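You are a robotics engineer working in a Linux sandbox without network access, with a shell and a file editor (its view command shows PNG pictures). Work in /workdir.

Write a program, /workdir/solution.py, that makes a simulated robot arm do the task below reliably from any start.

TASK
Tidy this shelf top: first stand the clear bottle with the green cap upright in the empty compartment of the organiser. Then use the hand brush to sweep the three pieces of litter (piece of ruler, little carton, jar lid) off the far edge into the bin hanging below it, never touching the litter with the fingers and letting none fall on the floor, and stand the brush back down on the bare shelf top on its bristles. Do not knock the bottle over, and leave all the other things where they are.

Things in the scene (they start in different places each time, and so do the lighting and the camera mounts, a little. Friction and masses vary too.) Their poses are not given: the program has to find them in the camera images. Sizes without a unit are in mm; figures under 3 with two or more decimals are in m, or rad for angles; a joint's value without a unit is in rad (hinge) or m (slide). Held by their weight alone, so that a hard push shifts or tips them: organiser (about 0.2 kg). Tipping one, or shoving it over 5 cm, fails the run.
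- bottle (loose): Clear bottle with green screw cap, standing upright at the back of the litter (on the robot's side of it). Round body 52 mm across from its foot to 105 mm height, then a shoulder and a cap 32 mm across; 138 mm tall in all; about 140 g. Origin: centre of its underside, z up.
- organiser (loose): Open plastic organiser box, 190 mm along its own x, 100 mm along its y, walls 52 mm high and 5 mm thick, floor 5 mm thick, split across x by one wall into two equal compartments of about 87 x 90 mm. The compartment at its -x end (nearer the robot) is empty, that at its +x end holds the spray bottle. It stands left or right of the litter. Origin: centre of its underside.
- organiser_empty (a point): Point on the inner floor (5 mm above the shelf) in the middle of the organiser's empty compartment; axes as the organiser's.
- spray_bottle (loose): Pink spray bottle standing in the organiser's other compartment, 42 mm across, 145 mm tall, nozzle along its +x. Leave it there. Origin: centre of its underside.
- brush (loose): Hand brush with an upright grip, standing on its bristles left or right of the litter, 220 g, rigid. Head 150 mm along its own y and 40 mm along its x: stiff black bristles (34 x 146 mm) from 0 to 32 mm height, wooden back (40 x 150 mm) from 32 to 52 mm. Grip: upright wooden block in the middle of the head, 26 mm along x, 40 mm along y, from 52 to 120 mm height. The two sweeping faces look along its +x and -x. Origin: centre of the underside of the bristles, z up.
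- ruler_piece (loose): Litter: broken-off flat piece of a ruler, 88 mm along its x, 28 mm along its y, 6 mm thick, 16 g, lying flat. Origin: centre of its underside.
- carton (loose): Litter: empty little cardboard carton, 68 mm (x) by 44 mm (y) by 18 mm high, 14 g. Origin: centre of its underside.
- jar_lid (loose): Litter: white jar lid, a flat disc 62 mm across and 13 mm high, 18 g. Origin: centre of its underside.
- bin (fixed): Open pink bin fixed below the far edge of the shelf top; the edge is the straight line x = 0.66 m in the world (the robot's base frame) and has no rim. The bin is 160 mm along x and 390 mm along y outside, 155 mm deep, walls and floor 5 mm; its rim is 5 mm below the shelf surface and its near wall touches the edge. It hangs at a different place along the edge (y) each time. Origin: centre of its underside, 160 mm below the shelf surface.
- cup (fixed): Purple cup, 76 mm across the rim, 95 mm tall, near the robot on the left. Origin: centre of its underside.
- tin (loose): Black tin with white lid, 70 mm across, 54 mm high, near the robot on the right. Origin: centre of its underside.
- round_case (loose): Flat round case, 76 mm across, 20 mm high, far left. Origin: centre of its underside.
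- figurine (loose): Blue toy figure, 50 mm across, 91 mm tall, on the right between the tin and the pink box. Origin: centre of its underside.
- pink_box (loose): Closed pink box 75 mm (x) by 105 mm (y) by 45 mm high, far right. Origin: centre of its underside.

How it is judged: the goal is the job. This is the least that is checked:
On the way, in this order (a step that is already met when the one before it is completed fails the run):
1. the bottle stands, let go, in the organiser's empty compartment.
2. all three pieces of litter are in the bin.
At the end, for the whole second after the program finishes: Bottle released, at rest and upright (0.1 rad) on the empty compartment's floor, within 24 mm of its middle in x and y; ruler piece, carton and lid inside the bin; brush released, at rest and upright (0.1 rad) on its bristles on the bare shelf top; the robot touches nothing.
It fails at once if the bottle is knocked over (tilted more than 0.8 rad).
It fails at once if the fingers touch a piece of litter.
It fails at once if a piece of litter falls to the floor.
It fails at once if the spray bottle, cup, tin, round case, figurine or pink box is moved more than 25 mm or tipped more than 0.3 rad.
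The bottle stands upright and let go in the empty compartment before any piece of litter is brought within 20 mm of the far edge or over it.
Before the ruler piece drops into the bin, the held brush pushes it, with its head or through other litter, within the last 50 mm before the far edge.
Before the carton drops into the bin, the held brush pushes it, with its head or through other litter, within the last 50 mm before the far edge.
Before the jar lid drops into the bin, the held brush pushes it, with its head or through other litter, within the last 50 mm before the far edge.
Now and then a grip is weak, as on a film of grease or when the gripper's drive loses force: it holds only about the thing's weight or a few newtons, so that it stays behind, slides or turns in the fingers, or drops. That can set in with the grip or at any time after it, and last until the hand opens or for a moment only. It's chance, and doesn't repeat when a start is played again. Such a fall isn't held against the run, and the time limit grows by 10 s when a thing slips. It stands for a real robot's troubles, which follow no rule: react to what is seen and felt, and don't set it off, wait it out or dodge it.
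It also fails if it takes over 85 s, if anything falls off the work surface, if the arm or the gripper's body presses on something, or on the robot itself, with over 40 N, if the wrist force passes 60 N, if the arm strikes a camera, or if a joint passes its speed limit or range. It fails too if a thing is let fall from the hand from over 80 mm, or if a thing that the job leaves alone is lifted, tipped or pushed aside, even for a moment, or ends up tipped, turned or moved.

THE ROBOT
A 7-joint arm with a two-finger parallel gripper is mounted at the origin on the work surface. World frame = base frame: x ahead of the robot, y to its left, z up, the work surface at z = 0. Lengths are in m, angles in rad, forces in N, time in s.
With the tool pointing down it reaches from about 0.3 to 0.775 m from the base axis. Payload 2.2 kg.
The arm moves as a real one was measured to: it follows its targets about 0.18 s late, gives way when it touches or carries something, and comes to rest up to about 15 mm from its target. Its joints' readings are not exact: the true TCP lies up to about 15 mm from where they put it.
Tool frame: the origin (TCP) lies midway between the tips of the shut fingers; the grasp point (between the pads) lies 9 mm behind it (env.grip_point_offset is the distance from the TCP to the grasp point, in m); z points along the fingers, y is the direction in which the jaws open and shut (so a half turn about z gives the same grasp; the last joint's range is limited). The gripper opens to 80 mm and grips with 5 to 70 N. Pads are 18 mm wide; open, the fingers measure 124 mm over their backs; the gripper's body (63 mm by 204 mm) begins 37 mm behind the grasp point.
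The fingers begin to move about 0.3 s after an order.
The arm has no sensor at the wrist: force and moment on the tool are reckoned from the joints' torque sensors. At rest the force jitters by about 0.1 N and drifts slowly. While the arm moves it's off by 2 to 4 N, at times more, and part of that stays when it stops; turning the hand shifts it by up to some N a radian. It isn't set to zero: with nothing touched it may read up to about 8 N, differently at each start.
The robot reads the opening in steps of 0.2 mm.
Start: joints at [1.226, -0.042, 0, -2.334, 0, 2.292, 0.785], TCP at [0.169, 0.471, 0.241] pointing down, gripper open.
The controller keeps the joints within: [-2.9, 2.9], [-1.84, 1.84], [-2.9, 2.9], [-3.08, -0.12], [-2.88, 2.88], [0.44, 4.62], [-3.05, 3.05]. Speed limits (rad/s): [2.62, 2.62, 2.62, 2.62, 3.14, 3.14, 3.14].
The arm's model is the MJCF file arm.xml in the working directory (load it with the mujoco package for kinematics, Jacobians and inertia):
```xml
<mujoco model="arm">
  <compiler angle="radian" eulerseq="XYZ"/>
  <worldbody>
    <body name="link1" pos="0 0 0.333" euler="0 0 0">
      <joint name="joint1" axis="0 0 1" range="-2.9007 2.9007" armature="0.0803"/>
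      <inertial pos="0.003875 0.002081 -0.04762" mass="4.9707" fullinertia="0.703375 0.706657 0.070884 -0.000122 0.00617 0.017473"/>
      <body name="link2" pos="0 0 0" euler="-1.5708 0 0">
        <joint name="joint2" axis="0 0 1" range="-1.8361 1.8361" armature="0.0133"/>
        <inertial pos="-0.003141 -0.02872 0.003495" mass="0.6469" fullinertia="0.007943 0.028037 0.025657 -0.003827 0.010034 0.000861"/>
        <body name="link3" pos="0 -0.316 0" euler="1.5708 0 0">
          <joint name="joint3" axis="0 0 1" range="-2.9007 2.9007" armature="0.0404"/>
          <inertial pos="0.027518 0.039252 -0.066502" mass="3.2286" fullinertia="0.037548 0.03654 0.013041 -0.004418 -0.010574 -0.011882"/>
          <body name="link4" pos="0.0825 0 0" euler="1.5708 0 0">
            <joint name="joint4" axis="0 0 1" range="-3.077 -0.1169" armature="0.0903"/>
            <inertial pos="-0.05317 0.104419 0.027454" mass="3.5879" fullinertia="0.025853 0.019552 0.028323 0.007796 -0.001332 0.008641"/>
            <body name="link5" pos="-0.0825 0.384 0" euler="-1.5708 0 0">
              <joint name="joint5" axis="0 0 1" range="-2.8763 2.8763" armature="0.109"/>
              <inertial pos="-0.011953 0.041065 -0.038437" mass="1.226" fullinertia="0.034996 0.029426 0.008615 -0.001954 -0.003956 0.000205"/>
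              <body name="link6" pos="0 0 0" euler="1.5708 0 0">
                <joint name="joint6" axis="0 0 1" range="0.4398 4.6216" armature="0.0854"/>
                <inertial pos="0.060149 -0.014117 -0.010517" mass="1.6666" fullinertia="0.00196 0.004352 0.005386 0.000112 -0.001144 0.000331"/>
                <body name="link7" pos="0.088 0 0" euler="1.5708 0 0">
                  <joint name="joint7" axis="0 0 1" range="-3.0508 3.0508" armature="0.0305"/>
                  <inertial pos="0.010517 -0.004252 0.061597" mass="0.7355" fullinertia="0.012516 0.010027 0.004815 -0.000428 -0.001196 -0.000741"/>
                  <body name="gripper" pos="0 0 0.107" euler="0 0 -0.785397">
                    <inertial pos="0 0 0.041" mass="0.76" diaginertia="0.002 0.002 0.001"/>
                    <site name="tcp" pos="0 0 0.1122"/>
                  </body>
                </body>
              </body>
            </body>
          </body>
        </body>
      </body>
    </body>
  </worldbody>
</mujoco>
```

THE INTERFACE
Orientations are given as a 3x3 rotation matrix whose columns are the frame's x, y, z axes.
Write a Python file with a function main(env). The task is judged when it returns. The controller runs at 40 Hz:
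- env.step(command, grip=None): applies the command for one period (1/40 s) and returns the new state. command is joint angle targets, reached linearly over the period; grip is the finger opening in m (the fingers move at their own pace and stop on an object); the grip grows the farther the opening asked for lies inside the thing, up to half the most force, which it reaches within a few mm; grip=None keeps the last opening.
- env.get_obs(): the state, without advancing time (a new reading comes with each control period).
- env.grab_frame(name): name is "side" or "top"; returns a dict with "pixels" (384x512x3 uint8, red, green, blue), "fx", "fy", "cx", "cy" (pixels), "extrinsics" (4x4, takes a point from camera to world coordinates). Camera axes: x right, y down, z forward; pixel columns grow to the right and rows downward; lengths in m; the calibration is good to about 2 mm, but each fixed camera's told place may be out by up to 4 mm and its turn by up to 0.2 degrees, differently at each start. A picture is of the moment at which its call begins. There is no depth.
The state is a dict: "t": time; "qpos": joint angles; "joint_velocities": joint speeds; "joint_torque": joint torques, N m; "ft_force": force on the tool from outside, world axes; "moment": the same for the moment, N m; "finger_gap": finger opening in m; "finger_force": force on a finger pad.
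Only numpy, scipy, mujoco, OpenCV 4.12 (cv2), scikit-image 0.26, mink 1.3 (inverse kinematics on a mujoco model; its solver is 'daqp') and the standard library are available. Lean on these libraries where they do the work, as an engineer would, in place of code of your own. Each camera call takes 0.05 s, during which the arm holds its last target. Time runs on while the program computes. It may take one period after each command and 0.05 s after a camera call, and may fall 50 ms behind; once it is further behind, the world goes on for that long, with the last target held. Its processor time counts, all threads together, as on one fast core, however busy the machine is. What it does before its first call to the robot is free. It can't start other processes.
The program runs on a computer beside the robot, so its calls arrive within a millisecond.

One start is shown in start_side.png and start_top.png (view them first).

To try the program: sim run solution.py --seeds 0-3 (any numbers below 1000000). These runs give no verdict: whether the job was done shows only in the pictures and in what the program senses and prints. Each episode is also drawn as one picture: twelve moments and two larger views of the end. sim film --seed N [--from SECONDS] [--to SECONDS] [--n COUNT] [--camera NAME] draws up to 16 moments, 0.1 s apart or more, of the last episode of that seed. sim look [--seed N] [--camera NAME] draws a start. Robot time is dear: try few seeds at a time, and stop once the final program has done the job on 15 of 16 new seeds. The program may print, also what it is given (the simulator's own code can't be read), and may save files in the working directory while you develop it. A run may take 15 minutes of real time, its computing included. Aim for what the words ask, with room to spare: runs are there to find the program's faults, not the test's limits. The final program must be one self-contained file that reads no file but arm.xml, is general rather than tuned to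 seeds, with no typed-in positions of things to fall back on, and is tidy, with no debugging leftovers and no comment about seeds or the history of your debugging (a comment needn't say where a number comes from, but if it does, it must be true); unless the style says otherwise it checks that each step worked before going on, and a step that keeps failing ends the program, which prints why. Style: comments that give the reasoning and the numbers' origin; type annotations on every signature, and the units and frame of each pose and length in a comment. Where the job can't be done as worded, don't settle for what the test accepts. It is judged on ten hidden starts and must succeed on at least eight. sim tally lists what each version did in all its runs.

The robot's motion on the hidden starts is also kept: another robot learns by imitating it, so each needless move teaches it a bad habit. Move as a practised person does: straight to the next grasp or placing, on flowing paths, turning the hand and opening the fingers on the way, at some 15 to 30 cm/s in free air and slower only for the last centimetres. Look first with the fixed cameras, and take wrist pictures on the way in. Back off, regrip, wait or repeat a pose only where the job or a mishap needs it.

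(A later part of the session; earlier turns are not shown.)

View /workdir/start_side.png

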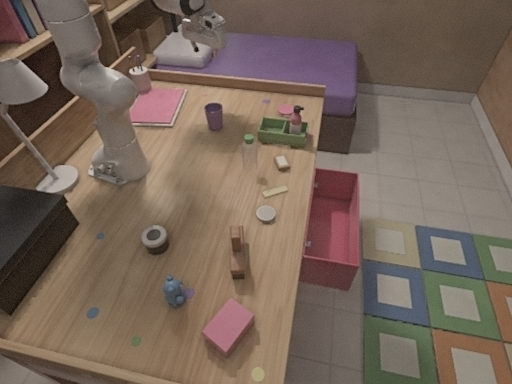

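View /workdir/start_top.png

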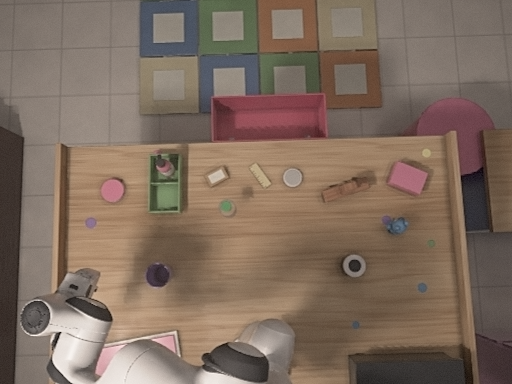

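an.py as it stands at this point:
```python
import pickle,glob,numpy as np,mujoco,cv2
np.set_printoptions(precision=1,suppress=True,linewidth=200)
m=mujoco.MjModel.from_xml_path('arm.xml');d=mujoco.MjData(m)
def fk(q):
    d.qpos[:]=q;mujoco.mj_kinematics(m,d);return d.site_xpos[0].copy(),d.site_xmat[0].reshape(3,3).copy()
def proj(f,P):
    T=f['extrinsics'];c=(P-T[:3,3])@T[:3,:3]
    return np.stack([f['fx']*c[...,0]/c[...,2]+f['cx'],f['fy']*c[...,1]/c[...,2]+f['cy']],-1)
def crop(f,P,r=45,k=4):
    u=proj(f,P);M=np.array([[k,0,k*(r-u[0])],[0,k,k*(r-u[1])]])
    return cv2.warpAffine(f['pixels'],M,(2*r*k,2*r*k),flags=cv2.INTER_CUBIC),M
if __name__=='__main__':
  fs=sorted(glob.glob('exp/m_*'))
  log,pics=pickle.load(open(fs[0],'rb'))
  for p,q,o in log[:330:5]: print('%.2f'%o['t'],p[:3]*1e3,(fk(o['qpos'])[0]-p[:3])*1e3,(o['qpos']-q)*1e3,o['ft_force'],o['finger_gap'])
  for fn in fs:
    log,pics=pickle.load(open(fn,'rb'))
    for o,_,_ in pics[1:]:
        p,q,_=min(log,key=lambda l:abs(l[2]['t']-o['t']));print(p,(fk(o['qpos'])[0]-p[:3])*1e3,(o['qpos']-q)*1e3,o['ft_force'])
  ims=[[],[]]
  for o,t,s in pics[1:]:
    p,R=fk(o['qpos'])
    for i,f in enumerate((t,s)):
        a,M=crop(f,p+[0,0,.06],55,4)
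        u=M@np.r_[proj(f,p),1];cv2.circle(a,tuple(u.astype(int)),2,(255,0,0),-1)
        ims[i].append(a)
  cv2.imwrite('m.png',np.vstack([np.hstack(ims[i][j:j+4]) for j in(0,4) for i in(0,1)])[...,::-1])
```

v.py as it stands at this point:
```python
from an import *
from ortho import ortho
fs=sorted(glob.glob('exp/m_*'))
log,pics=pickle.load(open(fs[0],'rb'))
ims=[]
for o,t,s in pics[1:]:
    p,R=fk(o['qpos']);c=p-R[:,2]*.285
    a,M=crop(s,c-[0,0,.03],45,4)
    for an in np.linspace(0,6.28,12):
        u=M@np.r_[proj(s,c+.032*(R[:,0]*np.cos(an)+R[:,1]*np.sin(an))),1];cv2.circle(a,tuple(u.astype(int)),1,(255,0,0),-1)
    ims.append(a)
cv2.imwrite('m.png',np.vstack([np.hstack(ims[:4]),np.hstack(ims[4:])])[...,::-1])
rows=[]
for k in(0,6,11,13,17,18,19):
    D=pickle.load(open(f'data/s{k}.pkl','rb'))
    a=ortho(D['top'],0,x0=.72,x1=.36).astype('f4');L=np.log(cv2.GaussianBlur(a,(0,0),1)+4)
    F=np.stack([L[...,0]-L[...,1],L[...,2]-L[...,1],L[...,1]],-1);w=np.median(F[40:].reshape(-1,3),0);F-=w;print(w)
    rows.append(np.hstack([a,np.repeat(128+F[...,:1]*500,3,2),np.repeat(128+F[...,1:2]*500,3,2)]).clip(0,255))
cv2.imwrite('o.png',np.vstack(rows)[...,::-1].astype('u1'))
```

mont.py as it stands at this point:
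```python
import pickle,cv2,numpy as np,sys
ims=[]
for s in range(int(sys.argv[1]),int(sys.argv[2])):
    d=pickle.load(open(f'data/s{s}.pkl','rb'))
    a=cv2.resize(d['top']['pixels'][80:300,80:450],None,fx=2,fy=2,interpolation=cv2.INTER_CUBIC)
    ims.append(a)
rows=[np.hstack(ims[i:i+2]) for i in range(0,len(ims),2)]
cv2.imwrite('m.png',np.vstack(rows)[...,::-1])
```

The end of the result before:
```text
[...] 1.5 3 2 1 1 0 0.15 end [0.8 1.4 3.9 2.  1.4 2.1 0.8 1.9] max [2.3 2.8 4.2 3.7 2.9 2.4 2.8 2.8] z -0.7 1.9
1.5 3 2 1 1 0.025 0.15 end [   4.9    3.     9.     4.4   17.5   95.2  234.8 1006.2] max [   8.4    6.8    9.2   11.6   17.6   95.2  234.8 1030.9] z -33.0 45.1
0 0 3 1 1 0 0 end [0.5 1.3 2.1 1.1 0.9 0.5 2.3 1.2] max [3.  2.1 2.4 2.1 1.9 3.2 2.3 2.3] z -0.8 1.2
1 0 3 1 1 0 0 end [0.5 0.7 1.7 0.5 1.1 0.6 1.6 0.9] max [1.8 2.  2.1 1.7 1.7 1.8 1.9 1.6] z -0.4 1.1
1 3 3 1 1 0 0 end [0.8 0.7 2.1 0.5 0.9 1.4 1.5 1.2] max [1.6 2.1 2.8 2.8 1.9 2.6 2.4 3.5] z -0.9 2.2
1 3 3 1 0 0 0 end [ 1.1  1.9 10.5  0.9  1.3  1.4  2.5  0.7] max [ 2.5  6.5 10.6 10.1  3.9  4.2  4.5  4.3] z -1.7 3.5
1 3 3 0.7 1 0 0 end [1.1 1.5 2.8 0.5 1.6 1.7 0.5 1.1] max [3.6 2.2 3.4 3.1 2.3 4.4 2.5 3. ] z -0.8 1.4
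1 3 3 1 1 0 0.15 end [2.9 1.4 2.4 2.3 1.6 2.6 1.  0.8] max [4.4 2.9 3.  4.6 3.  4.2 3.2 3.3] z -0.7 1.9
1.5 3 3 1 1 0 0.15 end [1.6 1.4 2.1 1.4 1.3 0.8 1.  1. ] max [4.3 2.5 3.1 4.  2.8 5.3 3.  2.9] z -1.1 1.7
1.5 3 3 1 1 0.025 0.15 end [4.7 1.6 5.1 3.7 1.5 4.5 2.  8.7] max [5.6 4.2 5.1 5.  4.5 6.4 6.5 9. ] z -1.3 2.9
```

```bash
cd /workdir; cat > v.py <<'E'
from an import *
fs=sorted(glob.glob('exp/m_*'));rows=[]
for fn in fs:
  log,pics=pickle.load(open(fn,'rb'));ims=[]
  for o,t,s in pics[1:]:
    fk(o['qpos']);p=d.body('link6').xpos;R=d.body('link6').xmat.reshape(3,3)
    g=np.arange(-.08,.08,.00075);X,Y=np.meshgrid(g,-g)
    u=proj(s,p+np.stack([X,Y,0*X+.055],-1)@R.T).astype('f4')
    a=cv2.remap(s['pixels'],u[...,0],u[...,1],cv2.INTER_CUBIC);a[107,::4]=a[::4,107]=(255,0,0);ims.append(a)
  rows.append(np.hstack(ims))
print(R)
for fn in fs:
  log,pics=pickle.load(open(fn,'rb'));ims=[]
  for i in(2,4,6,8):
    o,t,s=pics[i];p,R=fk(o['qpos']);a,M=crop(s,p+[0,0,.01],26,8);a=cv2.copyMakeBorder(a,0,0,6,6,0)
    for sg in(-1,1):
      for x in(-.009,.009):
        for z in(0,-.018):
          u=M@np.r_[proj(s,p+R@[x,sg*o['finger_gap']/2,z]),1];cv2.circle(a,(int(u[0])+6,int(u[1])),2,(0,255,0),-1)
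    ims.append(a)
  rows.append(np.hstack(ims))
cv2.imwrite('m.png',np.vstack(rows)[...,::-1])
E
python v.py
```

View /workdir/m.png

```text
[[ 1.  -0.   0.2]
 [ 0.2 -0.  -1. ]
 [ 0.   1.   0. ]]
```

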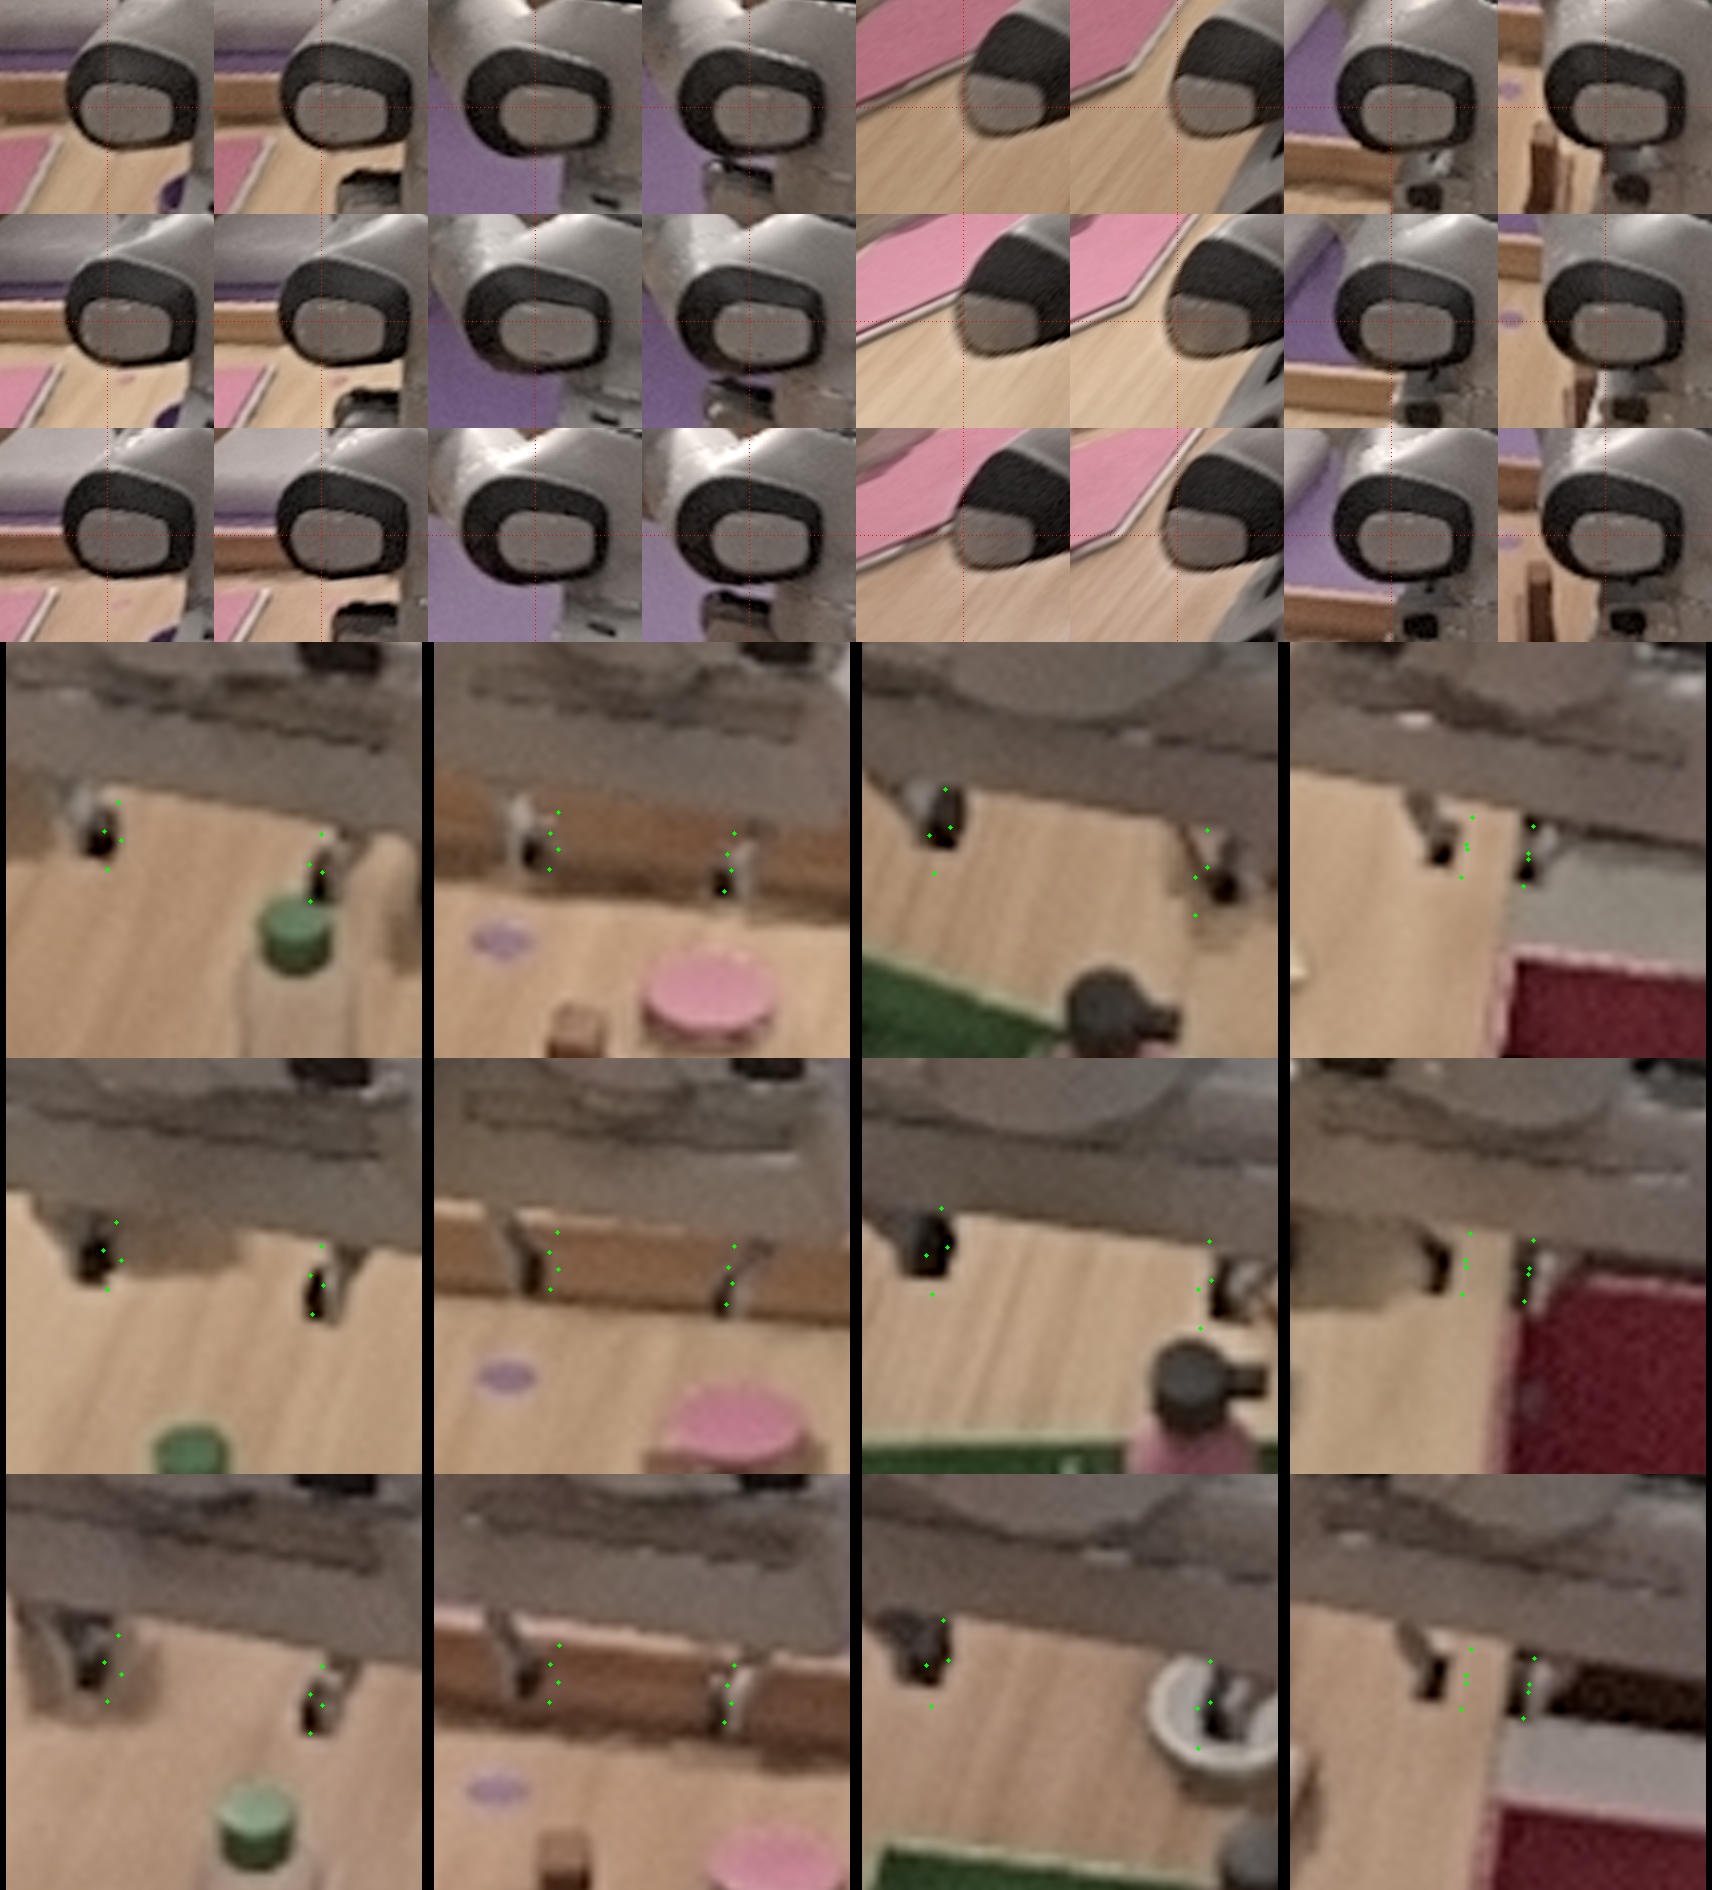

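```bash
cd /workdir; cat > p1.py <<'E'
from __future__ import annotations

import itertools
from collections import deque
from dataclasses import dataclass, field
from typing import Any, Callable

import cv2
import mink
import mujoco
import numpy as np
from scipy import ndimage, optimize

cv2.setNumThreads(1)  # all threads' time is charged together, so more of them gain nothing

Array = np.ndarray

# Sizes from the task description (m).
EDGE_X = 0.66
BIN_SIZE = (0.160, 0.390)
BIN_RIM_Z = -0.005
BOTTLE_RADIUS, BOTTLE_HEIGHT, CAP_RADIUS = 0.026, 0.138, 0.016
ORGANISER_SIZE, ORGANISER_HEIGHT, ORGANISER_FLOOR = (0.190, 0.100), 0.052, 0.005
COMPARTMENT_X = 0.046  # organiser's middle to a compartment's: half of 87 mm and half a 5 mm wall
SPRAY_RADIUS, SPRAY_TOP = 0.021, 0.150
HEAD_SIZE, BRISTLE_HEIGHT, HEAD_HEIGHT = (0.040, 0.150), 0.032, 0.052
BRISTLE_FACE = 0.017  # brush's middle to a sweeping face
GRIP_SIZE, BRUSH_HEIGHT = (0.026, 0.040), 0.120
HAND_SIZE = (0.204, 0.063)  # gripper's body along and across the jaws' travel
CAP_HEIGHT = 0.018  # estimated from the side camera's pictures


class JobError(Exception):
    """The job cannot go on; the message says why."""


# ----------------------------------------------------------------------------- geometry

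def turn(yaw: float) -> Array:
    """2x2 matrix of a turn by yaw (rad)."""
    return np.array([[np.cos(yaw), -np.sin(yaw)], [np.sin(yaw), np.cos(yaw)]])


def rectangle(size: tuple[float, float]) -> Array:
    """Corners (m) of a rectangle about the origin, in order round it."""
    return np.array([[1, 1], [-1, 1], [-1, -1], [1, -1]]) * np.array(size) / 2


def circle(radius: float) -> Array:
    """Points (m) round a circle about the origin."""
    angles = np.linspace(0, 2 * np.pi, 16, endpoint=False)
    return radius * np.column_stack([np.cos(angles), np.sin(angles)])


def placed(outline: Array, pose: Array) -> Array:
    """An outline (m, own frame) put at pose = (x, y, yaw) in the world."""
    return outline @ turn(pose[2]).T + pose[:2]


def prism(outline: Array, bottom: float, top: float) -> Array:
    """Corners (m) of the upright prism over an outline, between two heights."""
    return np.vstack([np.column_stack([outline, np.full(len(outline), z)]) for z in (bottom, top)])


def brush_solids(pose: Array, lift: float = 0.0) -> list[Array]:
    """Wooden back and grip of the brush at pose (x, y, yaw; world), its bristles `lift` m up."""
    return [prism(placed(rectangle(HEAD_SIZE), pose), lift + BRISTLE_HEIGHT, lift + HEAD_HEIGHT),
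            prism(placed(rectangle(GRIP_SIZE), pose), lift + HEAD_HEIGHT, lift + BRUSH_HEIGHT)]


def organiser_solids(pose: Array) -> list[Array]:
    """The organiser's hull at pose (x, y, yaw; world)."""
    return [prism(placed(rectangle(ORGANISER_SIZE), pose), 0.0, ORGANISER_HEIGHT)]


def compartment(organiser: Array, end: int) -> Array:
    """World (x, y) in m of the middle of the empty (end = -1) or the spray bottle's (+1) half."""
    return placed(np.array([end * COMPARTMENT_X, 0.0]), organiser)


# ----------------------------------------------------------------------------- pictures

PLAN_STEP = 0.002  # m per cell of a plan view, a little finer than a camera pixel (about 3 mm)
SHELF = (0.26, EDGE_X - 0.003, -0.46, 0.46)  # x and y range (m, world) searched on the shelf


class Picture:
    """One camera frame, with its colours expressed relative to the shelf's wood.

    `red` is log(R/G) and `blue` is log(B/G), each less the wood's value. Brightness cancels in
    the ratios and the light's tint in the subtraction, so shadows hardly show in them. Seen in
    the sample pictures, `red` is about -0.5 on green, -0.17 on white, -0.13 on the ruler, +0.12
    on the brush and over +0.3 on pink; `blue` is about +0.17 on white and pink and 0 on the rest.
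    """

    def __init__(self, frame: dict[str, Any], shift: Array) -> None:
        """`shift` (m, world) corrects the camera's told place."""
        self.focal = np.array([frame["fx"], frame["fy"]])
        self.centre = np.array([frame["cx"], frame["cy"]])
        self.axes = np.array(frame["extrinsics"])[:3, :3]
        self.origin = np.array(frame["extrinsics"])[:3, 3] + shift
        smooth = cv2.GaussianBlur(frame["pixels"].astype(np.float32), (0, 0), 0.6)
        r, g, b = cv2.split(cv2.log(smooth + 4.0))  # the 4 keeps the noise of black small
        self.light, self.red, self.blue = g, r - g, b - g
        for ratio in (self.red, self.blue):  # most of the searched area is bare wood
            ratio -= np.median(self.plan(ratio, SHELF, 0.0, 0.01))

    def project(self, points: Array) -> Array:
        """Pixel (column, row) of world points (m)."""
        local = (points - self.origin) @ self.axes
        return local[..., :2] / local[..., 2:] * self.focal + self.centre

    def warp(self, image: Array, corner: Array, down: Array, across: Array,
             shape: tuple[int, int]) -> Array:
        """The image on a plane: cell (i, j) shows the world point corner + i down + j across."""
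        camera = np.vstack([np.column_stack([np.diag(self.focal), self.centre]), [0, 0, 1]])
        homography = camera @ self.axes.T @ np.column_stack([across, down, corner - self.origin])
        return cv2.warpPerspective(image, homography, shape[::-1], borderMode=cv2.BORDER_REPLICATE,
                                   flags=cv2.INTER_LINEAR | cv2.WARP_INVERSE_MAP)

    def plan(self, image: Array, area: tuple[float, ...], z: float,
             step: float = PLAN_STEP) -> Array:
        """Plan view at height z of area = (x0, x1, y0, y1): rows along world x, columns along y."""
        shape = (round((area[1] - area[0]) / step), round((area[3] - area[2]) / step))
        return self.warp(image, np.array([area[0], area[2], z]), np.array([step, 0, 0]),
                         np.array([0, step, 0]), shape)

    def cover(self, solids: list[Array]) -> Array:
        """Image that is 1 where any of the convex solids (corners in m, world) is seen."""
        image = np.zeros(self.red.shape, np.float32)
        for corners in solids:
            cv2.fillConvexPoly(image, cv2.convexHull(self.project(corners).round().astype(np.int32)), 1)
        return image


@dataclass
class Blob:
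    """A patch of colour in a plan view."""
    pose: Array    # world x, y (m) and the direction (rad) of its long axis
    size: Array    # length and width (m) of the rectangle with its second moments
    area: float    # m^2
    cells: Array   # mask in the plan view


def blobs(mask: Array, area: tuple[float, ...], least: float) -> list[Blob]:
    """Connected parts of a plan view's mask that cover over `least` m^2, largest first."""
    count, labels, stats, _ = cv2.connectedComponentsWithStats(mask.astype(np.uint8))
    found = []
    for label in range(1, count):
        covered = stats[label, cv2.CC_STAT_AREA] * PLAN_STEP ** 2
        if covered > least:
            cells = labels == label
            points = np.argwhere(cells) * PLAN_STEP + (area[0], area[2])
            spread, axes = np.linalg.eigh(np.cov(points.T))
            pose = np.append(points.mean(0), np.arctan2(axes[1, 1], axes[0, 1]))
            found.append(Blob(pose, np.sqrt(12 * np.abs(spread[::-1])), covered, cells))
    return sorted(found, key=lambda blob: -blob.area)


def half_turn(yaw: float) -> float:
    """The yaw (rad) within +-pi/2 that is the same for a thing with half-turn symmetry."""
    return (yaw + np.pi / 2) % np.pi - np.pi / 2


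def fit_silhouette(picture: Picture, evidence: Array, solids: Callable[[Array], list[Array]],
                   guess: Array, ignore: list[Array]) -> tuple[Array, float]:
    """Pose (m, rad; world) at which the solids' silhouette best matches `evidence` (0 to 1).

    Fitting the solid's outline, not a flat blob, accounts for the parallax of its height.
    Also returns the mean evidence inside the silhouette, as a measure of the match.
    """
    near = cv2.dilate(picture.cover(solids(guess)), np.ones((11, 11))) > picture.cover(ignore)
    pixels, seen = np.argwhere(near)[:, ::-1].astype(float), np.clip(evidence[near], 0, 1)

    def silhouette(pose: Array) -> Array:
        outside = np.full(len(pixels), np.inf)  # signed distance in pixels
        for corners in solids(pose):
            points = picture.project(corners)
            hull = points[cv2.convexHull(points.astype(np.float32), returnPoints=False)[:, 0]]
            edges = np.roll(hull, -1, 0) - hull
            normals = edges[:, ::-1] * (1, -1) / np.linalg.norm(edges, axis=1, keepdims=True)
            outside = np.minimum(outside, (pixels @ normals.T - (hull * normals).sum(1)).max(1))
        return 0.5 - 0.5 * np.tanh(outside)  # edges are blurred over about two pixels

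    scale = np.array([0.003, 0.003, 0.05])[:len(guess)]  # each moves the outline about a pixel
    fit = optimize.least_squares(lambda x: silhouette(guess + x * scale) - seen,
                                 np.zeros(len(guess)), xtol=1e-2, ftol=1e-4, max_nfev=15)
    pose = guess + fit.x * scale
    inside = silhouette(pose)
    return pose, float(inside @ seen / max(inside.sum(), 1.0))


def find_bin(top: Picture) -> Array:
    """World (x, y) in m of the middle of the bin's rim."""
    area = (EDGE_X - 0.03, EDGE_X + 0.19, -0.40, 0.40)
    pink = (top.plan(top.red, area, BIN_RIM_Z) > 0.15) & (top.plan(top.blue, area, BIN_RIM_Z) > 0.05)
    for blob in blobs(ndimage.binary_fill_holes(pink), area, 0.6 * np.prod(BIN_SIZE)):
        cells = np.argwhere(ndimage.binary_opening(blob.cells, np.ones((15, 15))))
        return (cells.min(0) + cells.max(0)) / 2 * PLAN_STEP + (area[0], area[2])
    raise JobError("the bin is not in sight")


def find_organiser(top: Picture) -> Array:
    """Pose (x, y, yaw; world) of the organiser, its +x end pointing away from the robot."""
    green = top.plan(top.red, SHELF, ORGANISER_HEIGHT / 2) < -0.25
    green &= top.plan(top.blue, SHELF, ORGANISER_HEIGHT / 2) < 0.15  # not the blue figure
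    for blob in blobs(green, SHELF, 0.4 * np.prod(ORGANISER_SIZE)):
        # The spray bottle bites into the green, which spoils moments but not the enclosing box.
        corners = cv2.boxPoints(cv2.minAreaRect(np.argwhere(blob.cells).astype(np.float32)))
        long_side = max(corners[1] - corners[0], corners[2] - corners[1], key=np.linalg.norm)
        guess = np.append(corners.mean(0) * PLAN_STEP + (SHELF[0], SHELF[2]),
                          half_turn(np.arctan2(long_side[1], long_side[0])))
        spray = prism(circle(SPRAY_RADIUS + 0.012) + compartment(guess, 1), 0.0, SPRAY_TOP)
        pose, match = fit_silhouette(top, top.red / -0.45, organiser_solids, guess, [spray])
        if match > 0.6:
            return pose
    raise JobError("the organiser is not in sight")


def cap_solids(place: Array) -> list[Array]:
    """The cap of the bottle standing on the shelf at world (x, y) in m."""
    return [prism(circle(CAP_RADIUS) + place[:2], BOTTLE_HEIGHT - CAP_HEIGHT, BOTTLE_HEIGHT)]


def find_cap(top: Picture, hidden: list[Array]) -> Array | None:
    """World (x, y) in m of the bottle standing on the shelf, by its cap, outside `hidden`."""
    z = BOTTLE_HEIGHT - CAP_HEIGHT / 2
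    green = (top.plan(top.red, SHELF, z) < -0.3) & (top.plan(top.blue, SHELF, z) < 0.15)
    green &= top.plan(top.cover(hidden), SHELF, z) == 0
    for blob in blobs(green, SHELF, 0.55 * np.pi * CAP_RADIUS ** 2):  # green stickers are smaller
        if blob.size[0] < 3 * CAP_RADIUS:
            depth = np.percentile(top.plan(top.red, SHELF, z)[blob.cells], 25)
            return fit_silhouette(top, top.red / depth, cap_solids, blob.pose[:2], hidden)[0]
    return None


def find_brush(top: Picture, hidden: list[Array]) -> Array | None:
    """Pose (x, y, yaw; world) of the brush standing on the shelf, outside `hidden`."""
    # Brown is redder than the wood; pink is too, but it is also bluer.
    pink = cv2.dilate(((top.blue > 0.1) & (top.red > 0.1)).astype(np.uint8), np.ones((5, 5)))
    brown = np.clip((top.red - 0.03) / 0.08, 0, 1) * (1 - pink) * (1 - top.cover(hidden))
    step, reach = 0.004, 24  # cells; 96 mm holds the head at any yaw, with a border
    plan = cv2.copyMakeBorder(top.plan(brown, SHELF, HEAD_HEIGHT, step), *[reach] * 4,
                              cv2.BORDER_CONSTANT)
    cells = np.moveaxis(np.mgrid[-reach:reach + 1, -reach:reach + 1], 0, -1) * step
    best, guess = -np.inf, np.zeros(3)
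    for yaw in np.linspace(-np.pi / 2, np.pi / 2, 24, endpoint=False):
        outside = (np.abs(cells @ turn(yaw)) - np.array(HEAD_SIZE) / 2).max(-1)
        head, border = outside < 0, (outside > 0.002) & (outside < 0.014)
        kernel = (head / head.sum() - border / border.sum()).astype(np.float32)
        _, score, _, (j, i) = cv2.minMaxLoc(cv2.matchTemplate(plan, kernel, cv2.TM_CCORR))
        if score > best:
            best, guess = score, np.array([SHELF[0] + i * step, SHELF[2] + j * step, yaw])
    pose, match = fit_silhouette(top, brown, brush_solids, guess, hidden)
    return pose if match > 0.5 else None


@dataclass(frozen=True, eq=False)
class Kind:
    """A kind of litter."""
    name: str
    outline: Array  # m, own frame
    height: float   # m
    leeway: float   # m it may lie from the brush's middle and still stay on the face as it turns


RULER = Kind("ruler piece", rectangle((0.088, 0.028)), 0.006, 0.025)
CARTON = Kind("carton", rectangle((0.068, 0.044)), 0.018, 0.035)
LID = Kind("jar lid", circle(0.031), 0.013, 0.045)


@dataclass(eq=False)
class Piece:
    """A piece of litter on the shelf."""
    kind: Kind
    pose: Array  # x, y (m), yaw (rad); world

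    def outline(self) -> Array:
        """Its outline in m, world."""
        return placed(self.kind.outline, self.pose)


def find_litter(picture: Picture, area: tuple[float, ...], hidden: list[Array]) -> list[Piece]:
    """The litter seen in an area (x0, x1, y0, y1; world) of the shelf, outside `hidden`.

    All three pieces are less red than wood. The ruler is yellow, the lid and the carton's
    label are white, and the label is under half the lid's area.
    """
    z = LID.height
    red, blue = picture.plan(picture.red, area, z), picture.plan(picture.blue, area, z)
    free = picture.plan(picture.cover(hidden), area, z) == 0
    # A closing wider than any piece leaves the local wood, which gloss makes paler in places.
    wood = cv2.morphologyEx(cv2.blur(np.minimum(red, 0) * free, (5, 5)), cv2.MORPH_CLOSE, np.ones((41, 41)))
    pale = cv2.morphologyEx(((red - wood < -0.075) & free).astype(np.uint8), cv2.MORPH_OPEN, np.ones((5, 5)))
    pieces = []
    for blob in blobs(pale, area, 7e-4):  # half the carton's label
        if blob.size[0] > 0.11 or np.median(red[blob.cells]) < -0.3:
            continue
        white = np.median(blue[blob.cells]) > 0.08
        kind = RULER if not white else LID if blob.area > 2.2e-3 else CARTON
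        # Slide along the line of sight to the height of this kind's top.
        sight = np.append(blob.pose[:2], z) - picture.origin
        place = blob.pose[:2] + sight[:2] / sight[2] * (kind.height - z)
        pieces.append(Piece(kind, np.append(place, blob.pose[2])))
    return pieces


@dataclass(frozen=True)
class Marker:
    """A flat patch on the wrist (link 6) that stands out from what surrounds it."""
    camera: str
    centre: Array                # m, link 6's frame
    axes: tuple[int, int]        # the two axes of link 6 that span it
    radii: tuple[float, float]   # m along them
    squareness: float            # exponent of its superellipse outline
    sign: int                    # +1 if lighter than its surround, -1 if darker


# Measured in calibration pictures of the arm: the dark disc on top of the wrist, and the grey
# plate inside the black ring on its side.
DISC = Marker("top", np.array([0.088, 0.066, 0.0]), (0, 2), (0.032, 0.032), 2.0, -1)
PLATE = Marker("side", np.array([0.012, -0.005, 0.055]), (0, 1), (0.034, 0.022), 2.8, 1)


def find_marker(picture: Picture, marker: Marker, centre: Array, link: Array) -> tuple[Array, float]:
    """Where a marker expected at `centre` (m, world) appears in its own plane, and how clearly.

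    `link` is link 6's orientation. Clearness is the step in log brightness across its outline.
    """
    step, half, search = 0.001, 42, 24  # m per cell; cells of the template and of the search
    down, across = link[:, marker.axes[0]] * step, link[:, marker.axes[1]] * step
    span = half + search
    view = picture.warp(picture.light, centre - span * (down + across), down, across, (2 * span + 1,) * 2)
    cells = np.abs(np.moveaxis(np.mgrid[-half:half + 1, -half:half + 1], 0, -1)) * step
    size = ((cells / marker.radii) ** marker.squareness).sum(-1) ** (1 / marker.squareness)
    beyond = (size - 1) * np.mean(marker.radii) / 0.003  # in widths of a blurred edge
    kernel = -marker.sign * beyond * np.exp(-beyond ** 2 / 2)
    kernel /= np.where(kernel > 0, kernel[kernel > 0].sum(), -kernel[kernel < 0].sum())
    score = cv2.matchTemplate(view, kernel.astype(np.float32), cv2.TM_CCORR)
    peak = np.maximum(score - 0.9 * score.max(), 0) + 1e-9  # its centroid is finer than a cell
    i, j = np.array(ndimage.center_of_mass(peak)) - search
    return centre + i * down + j * across, float(score.max())
E
cat > tp.py <<'E'
from p1 import *
import pickle,time,sys
np.set_printoptions(precision=1,suppress=True,linewidth=220)
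ims=[]
for s in range(24):
    D=pickle.load(open(f'data/s{s}.pkl','rb'));t0=time.process_time();out=[]
    for k in('2',''):
        top=Picture(D['top'+k],np.zeros(3));side=Picture(D['side'+k],np.zeros(3))
        b=find_bin(top);o=find_organiser(top);big=prism(placed(rectangle((.2,.11)),o),0,.055);sp=prism(circle(.03)+compartment(o,1),0,.155)
        c=find_cap(top,[big]);br=find_brush(top,[big,sp])
        hid=[big,sp,prism(circle(.029)+c,0,.14)];area=(.36,.657,-.26,.26)
        L=find_litter(top,area,hid);S=find_litter(side,area,hid);out.append(np.r_[o,c,br])
    print(s,'%.2f'%((time.process_time()-t0)/2),b*1e3,out[1]*1e3,'rep',abs(out[1]-out[0])*1e3)
    print('    ',[(p.kind.name[:3],p.pose[:2]*1e3) for p in L],len(S),*[(p.pose-q.pose)[:2]*1e3 for p in L for q in S if p.kind is q.kind])
    im=cv2.resize(D['top']['pixels'],None,fx=3,fy=3,interpolation=cv2.INTER_CUBIC)
    for so in organiser_solids(o)+cap_solids(c)+brush_solids(br)+[prism(p.outline(),0,p.kind.height) for p in L]:
        cv2.polylines(im,[cv2.convexHull((top.project(so)*3+1).round().astype('i4'))],True,(0,0,255))
    u=(top.project(np.array([.53,0,0]))*3).astype(int);ims.append(im[u[1]-130:u[1]+130,u[0]-420:u[0]+420])
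for k in(0,1): cv2.imwrite(f'm{k}.png',np.vstack([np.hstack(ims[i:i+2]) for i in range(12*k,12*k+12,2)])[...,::-1])
E
OMP_NUM_THREADS=1 python tp.py | sed 's/array//g'
```

View /workdir/m1.png

```text
0 0.08 [744. -29.] [ 527.6 -294.7   47.8  450.3   12.5  484.4  302.6  250.3] rep [0.  0.  0.1 0.  0.  0.  0.1 0.6]
     [('jar', ([ 529.4, -130. ])), ('rul', ([552.8,  -1.5])), ('car', ([556.6, 127.6]))] 3 [5.4 0.1] [5.4 1.9] [5.1 0.4]
1 0.07 [738.  62.] [ 498.2 -288.3  164.6  421.8  -17.7  522.2  296.5  170.7] rep [0.  0.1 0.2 0.  0.  0.  0.1 1.6]
     [('jar', ([527.8, 142.1])), ('rul', ([560.1,  12.9])), ('car', ([ 551.2, -119.5]))] 2 [-5.4 14. ] [-5.2 10.9]
2 0.09 [746. -28.] [ 483.5 -304.4 -197.8  455.8   48.6  486.3  296.2  -68.9] rep [0.  0.1 4.9 0.1 0.  0.2 0.1 4.7]
     [('jar', ([543.8,  10.8])), ('rul', ([534.8, 112.7])), ('car', ([ 545.2, -121.9]))] 3 [2.1 0.9] [-0.2 -0.5] [ 2.5 -1.2]
3 0.08 [741. -39.] [ 512.6  282.3    8.9  430.4   36.4  479.  -291.6 -195.7] rep [0.  0.  1.1 0.  0.  0.3 0.5 4.5]
     [('jar', ([ 526.5, -113.6])), ('rul', ([526.5, 124.5])), ('car', ([561.7,  -0.9]))] 2 [-0.9  0.7] [-1.1 -0.4]
Traceback (most recent call last):
  File "/workdir/tp.py", line 13, in <module>
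    print(s,'%.2f'%((time.process_time()-t0)/2),b*1e3,out[1]*1e3,'rep',abs(out[1]-out[0])*1e3)
                                                      ~~~~~~^~~~
TypeError: unsupported operand type(s) for *: 'NoneType' and 'float'
```

```text
The path /workdir/m1.png does not exist. Please provide a valid path.
```

```bash
cd /workdir; cat > v.py <<'E'
from p1 import *
import pickle
rows=[]
for s in(1,3,4,5,14,15,21):
    D=pickle.load(open(f'data/s{s}.pkl','rb'));r=[]
    for k in('top','side'):
        p=Picture(D[k],np.zeros(3));A=(.4,.68,-.42,.42)
        r+= [128+p.plan(p.red,A,.02)[::-1,::-1]*700,128+p.plan(p.blue,A,.02)[::-1,::-1]*700]
    rows.append(np.hstack(r))
cv2.imwrite('m.png',np.vstack(rows).clip(0,255).astype('u1'))
E
python v.py
```

View /workdir/m.png

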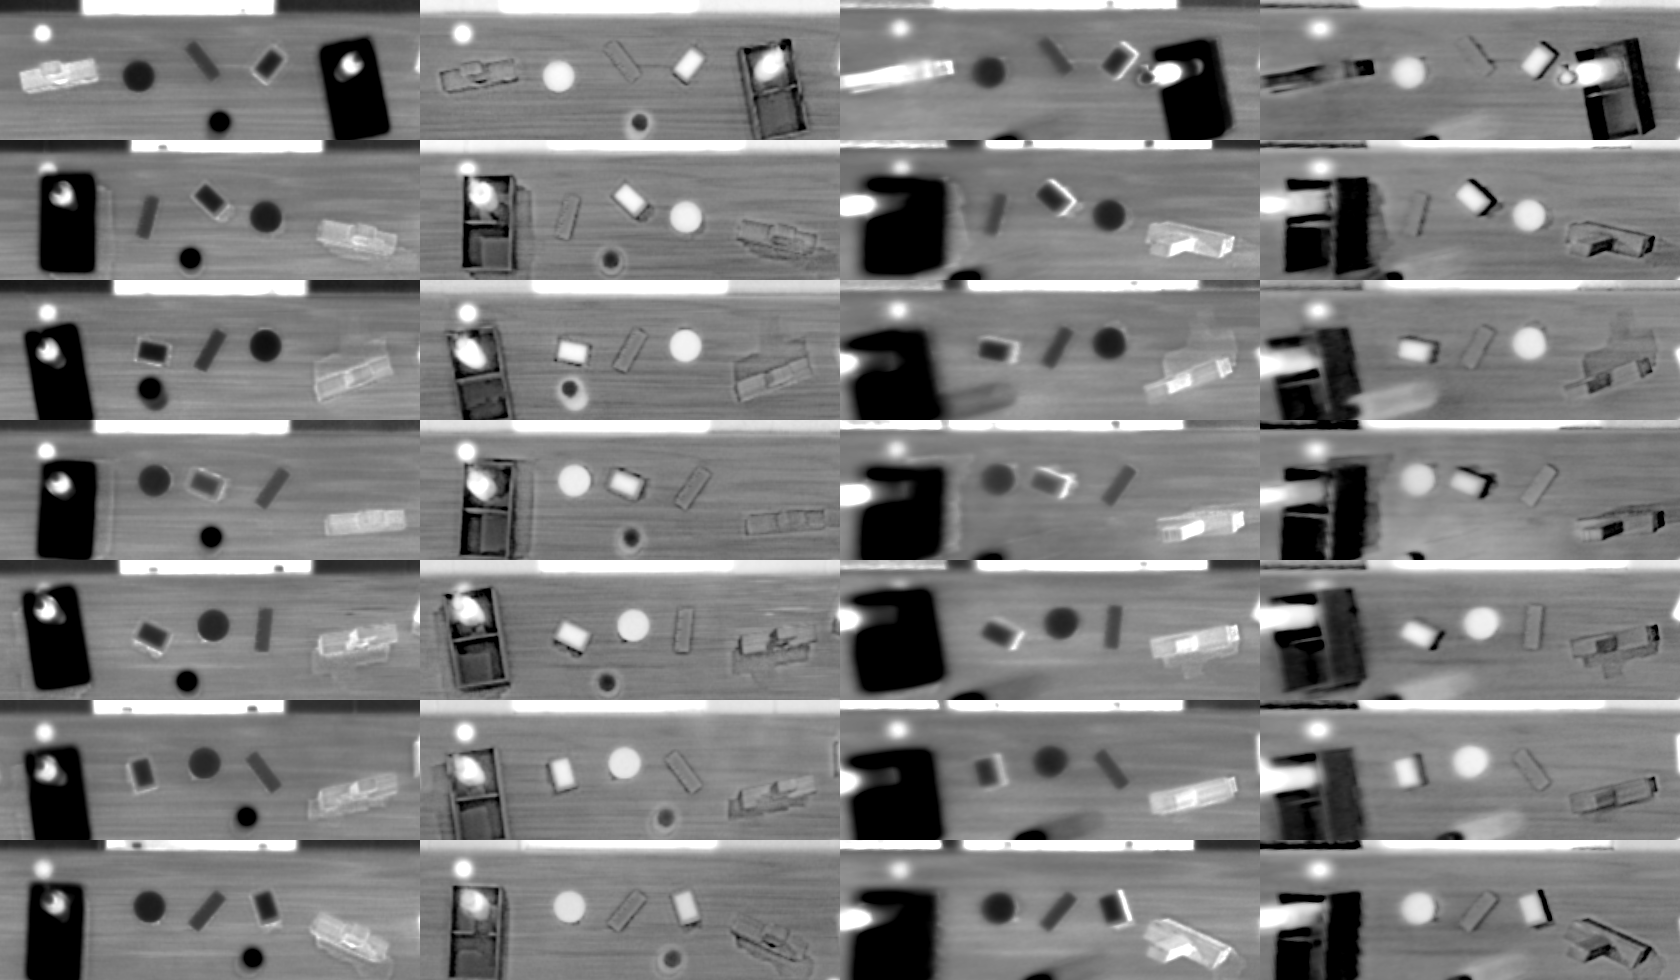

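```bash
cd /workdir; python - <<'E'
s=open('p1.py').read()
s=s.replace('''    # Brown is redder than the wood; pink is too, but it is also bluer.
''','''    # Brown is redder than the wood. So is pink, but it is also bluer; and so are shadows, but
    # they are less blue, which adding some of `blue` cancels.
''')
s=s.replace('''    brown = np.clip((top.red - 0.03) / 0.08, 0, 1) * (1 - pink) * (1 - top.cover(hidden))
''','''    brown = np.clip(top.red + 0.6 * top.blue, 0, 0.15) * (1 - pink) * (1 - top.cover(hidden))
''')
s=s.replace('''    pose, match = fit_silhouette(top, brown, brush_solids, guess, hidden)
    return pose if match > 0.5 else None
''','''    if best < 0.025:  # the brush scores 0.05 and more, anything else under 0.02
        return None
    level = np.median(brown[top.cover(brush_solids(guess)) > 0])
    return fit_silhouette(top, (brown / level - 0.2) / 0.7, brush_solids, guess, hidden)[0]
''')
s=s.replace('''    if best < 0.025:''','''    print('   best',best)\n    if best < 0.025:''')
s=s.replace('''    pale = cv2.morphologyEx(((red - wood < -0.075) & free).astype(np.uint8), cv2.MORPH_OPEN, np.ones((5, 5)))
''','''    # Grain and gloss move `red` and `blue` in opposite ways, so their sum shows the faint ruler.
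    pale = (red - wood < -0.075) | ((red + blue < -0.055) & (red < -0.04))
    pale = cv2.morphologyEx((pale & free).astype(np.uint8), cv2.MORPH_OPEN, np.ones((5, 5)))
''')
open('p1.py','w').write(s)
s=open('tp.py').read()
s=s.replace("        hid=[","        if k: find_brush(top,[big,sp,prism(placed(rectangle((.06,.17)),br),0,.06)])\n        hid=[")
open('tp.py','w').write(s)
E
OMP_NUM_THREADS=1 python tp.py | sed 's/array//g' > tp.log; grep -v best tp.log; grep best tp.log | awk '{printf "%.3f%s",$2,(NR%3?" ":" | ")}'; sed -i "/print('   best'/d" p1.py
```

View /workdir/m1.png

```text
0 0.09 [744. -29.] [ 527.6 -294.7   47.8  450.3   12.5  483.9  304.   250.3] rep [  0.    0.    0.1   0.    0.  210.    4.5  23. ]
     [('jar', ([ 529.4, -130. ])), ('rul', ([553.6,  -0.8])), ('car', ([556.6, 127.6]))] 3 [5.4 0.1] [4.2 1.9] [5.1 0.4]
1 0.09 [738.  62.] [ 498.2 -288.3  164.6  421.8  -17.7  523.   296.4  176.6] rep [0.  0.1 0.2 0.  0.  0.  0.1 4.3]
     [('jar', ([527.8, 142.1])), ('rul', ([560.1,  14. ])), ('car', ([ 551.2, -119.5]))] 3 [-5.4 14. ] [-4.9 12.5] [-5.2 10.9]
2 0.08 [746. -28.] [ 483.5 -304.4 -197.8  455.8   48.6  488.5  297.5  -45.3] rep [0.  0.1 4.9 0.1 0.  0.1 0.  5.6]
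     [('jar', ([543.8,  10.8])), ('rul', ([536.1, 113.5])), ('car', ([ 545.2, -121.9]))] 3 [2.1 0.9] [4.5 4.2] [ 2.5 -1.2]
0.053 0.049 0.049 | 0.099 0.047 0.100 | 0.069 0.021 0.070 | 0.054 0.043 
/workdir/p1.py:259: RuntimeWarning: divide by zero encountered in divide
  return fit_silhouette(top, (brown / level - 0.2) / 0.7, brush_solids, guess, hidden)[0]
/workdir/p1.py:259: RuntimeWarning: invalid value encountered in divide
  return fit_silhouette(top, (brown / level - 0.2) / 0.7, brush_solids, guess, hidden)[0]
Traceback (most recent call last):
  File "/workdir/tp.py", line 11, in <module>
    if k: find_brush(top,[big,sp,prism(placed(rectangle((.06,.17)),br),0,.06)])
          ~~~~~~~~~~^^^^^^^^^^^^^^^^^^^^^^^^^^^^^^^^^^^^^^^^^^^^^^^^^^^^^^^^^^^
  File "/workdir/p1.py", line 259, in find_brush
    return fit_silhouette(top, (brown / level - 0.2) / 0.7, brush_solids, guess, hidden)[0]
           ~~~~~~~~~~~~~~^^^^^^^^^^^^^^^^^^^^^^^^^^^^^^^^^^^^^^^^^^^^^^^^^^^^^^^^^^^^^^^
  File "/workdir/p1.py", line 186, in fit_silhouette
    fit = optimize.least_squares(lambda x: silhouette(guess + x * scale) - seen,
ValueError: Residuals are not finite in the initial point.
```

```text
The path /workdir/m1.png does not exist. Please provide a valid path.
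```

```bash
cd /workdir; python - <<'E'
s=open('p1.py').read()
s=s.replace('''So is pink, but it is also bluer; and so are shadows, but
    # they are less blue, which adding some of `blue` cancels.''','''So are pink and purple, but they are also bluer; and so
    # are shadows, but they are less blue, which adding some of `blue` cancels.''')
s=s.replace("pink = cv2.dilate(((top.blue > 0.1) & (top.red > 0.1)).astype(np.uint8), np.ones((5, 5)))","bluish = cv2.dilate((top.blue > 0.1).astype(np.uint8), np.ones((5, 5)))").replace("(1 - pink)","(1 - bluish)")
s=s.replace("level = np.median(brown[top.cover(brush_solids(guess)) > 0])","level = max(best, np.median(brown[top.cover(brush_solids(guess)) > 0]))")
s=s.replace('''    if best < 0.025:''','''    print('   best',best)\n    if best < 0.025:''')
open('p1.py','w').write(s)
E
OMP_NUM_THREADS=1 python tp.py | sed 's/array//g' > tp.log; grep -v best tp.log; grep best tp.log | awk '{printf "%.3f%s",$2,(NR%3?" ":" | ")}'; sed -i "/print('   best'/d" p1.py
```

View /workdir/m1.png

```text
0 0.08 [744. -29.] [ 527.6 -294.7   47.8  450.3   12.5  483.9  304.   250.3] rep [0.  0.  0.1 0.  0.  0.1 0.2 2. ]
     [('jar', ([ 529.4, -130. ])), ('rul', ([553.6,  -0.8])), ('car', ([556.6, 127.6]))] 3 [5.4 0.1] [4.2 1.9] [5.1 0.4]
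1 0.07 [738.  62.] [ 498.2 -288.3  164.6  421.8  -17.7  523.   296.4  176.6] rep [0.  0.1 0.2 0.  0.  0.  0.1 4.3]
     [('jar', ([527.8, 142.1])), ('rul', ([560.1,  14. ])), ('car', ([ 551.2, -119.5]))] 3 [-5.4 14. ] [-4.9 12.5] [-5.2 10.9]
2 0.08 [746. -28.] [ 483.5 -304.4 -197.8  455.8   48.6  488.5  297.5  -45.3] rep [0.  0.1 4.9 0.1 0.  0.1 0.  5.6]
     [('jar', ([543.8,  10.8])), ('rul', ([536.1, 113.5])), ('car', ([ 545.2, -121.9]))] 3 [2.1 0.9] [4.5 4.2] [ 2.5 -1.2]
3 0.07 [741. -39.] [ 512.6  282.3    8.9  430.4   36.4  479.8 -291.3 -207.1] rep [0.  0.  1.1 0.  0.  0.3 0.3 0.9]
     [('jar', ([ 526.5, -113.6])), ('rul', ([528.5, 124.6])), ('car', ([561.7,  -0.9]))] 3 [-0.9  0.7] [-1.4  2.1] [-1.1 -0.4]
4 0.07 [737.  -1.] [ 484.5  299.7  194.4  446.6  110.1  478.7 -282.5  342.9] rep [0.  0.1 1.2 0.  0.  0.2 0.  4.8]
     [('jar', ([ 548.5, -112.2])), ('rul', ([542.2,  -2.3])), ('car', ([535.4, 113.5]))] 3 [-2.2  1.9] [-1.   0.1] [-1.  -1.1]
5 0.07 [739.  35.] [ 497.8  283.3  -44.3  431.7   -1.3  471.2 -306.8   84.4] rep [0.1 0.  0.2 0.  0.  0.2 0.2 0.5]
     [('jar', ([558.9, 110.6])), ('rul', ([ 546.3, -128.2])), ('car', ([551.2,   8.9]))] 1 [-0.4  0.9]
0.049 0.013 0.049 | 0.099 0.008 0.100 | 0.069 0.012 0.070 | 0.054 0.014 0.055 | 0.049 0.015 0.050 | 0.069 0.011 0.069 | 
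Traceback (most recent call last):
  File "/workdir/tp.py", line 9, in <module>
    b=find_bin(top);o=find_organiser(top);big=prism(placed(rectangle((.2,.11)),o),0,.055);sp=prism(circle(.03)+compartment(o,1),0,.155)
                      ~~~~~~~~~~~~~~^^^^^
  File "/workdir/p1.py", line 217, in find_organiser
    raise JobError("the organiser is not in sight")
p1.JobError: the organiser is not in sight
```

```text
The path /workdir/m1.png does not exist. Please provide a valid path.
```

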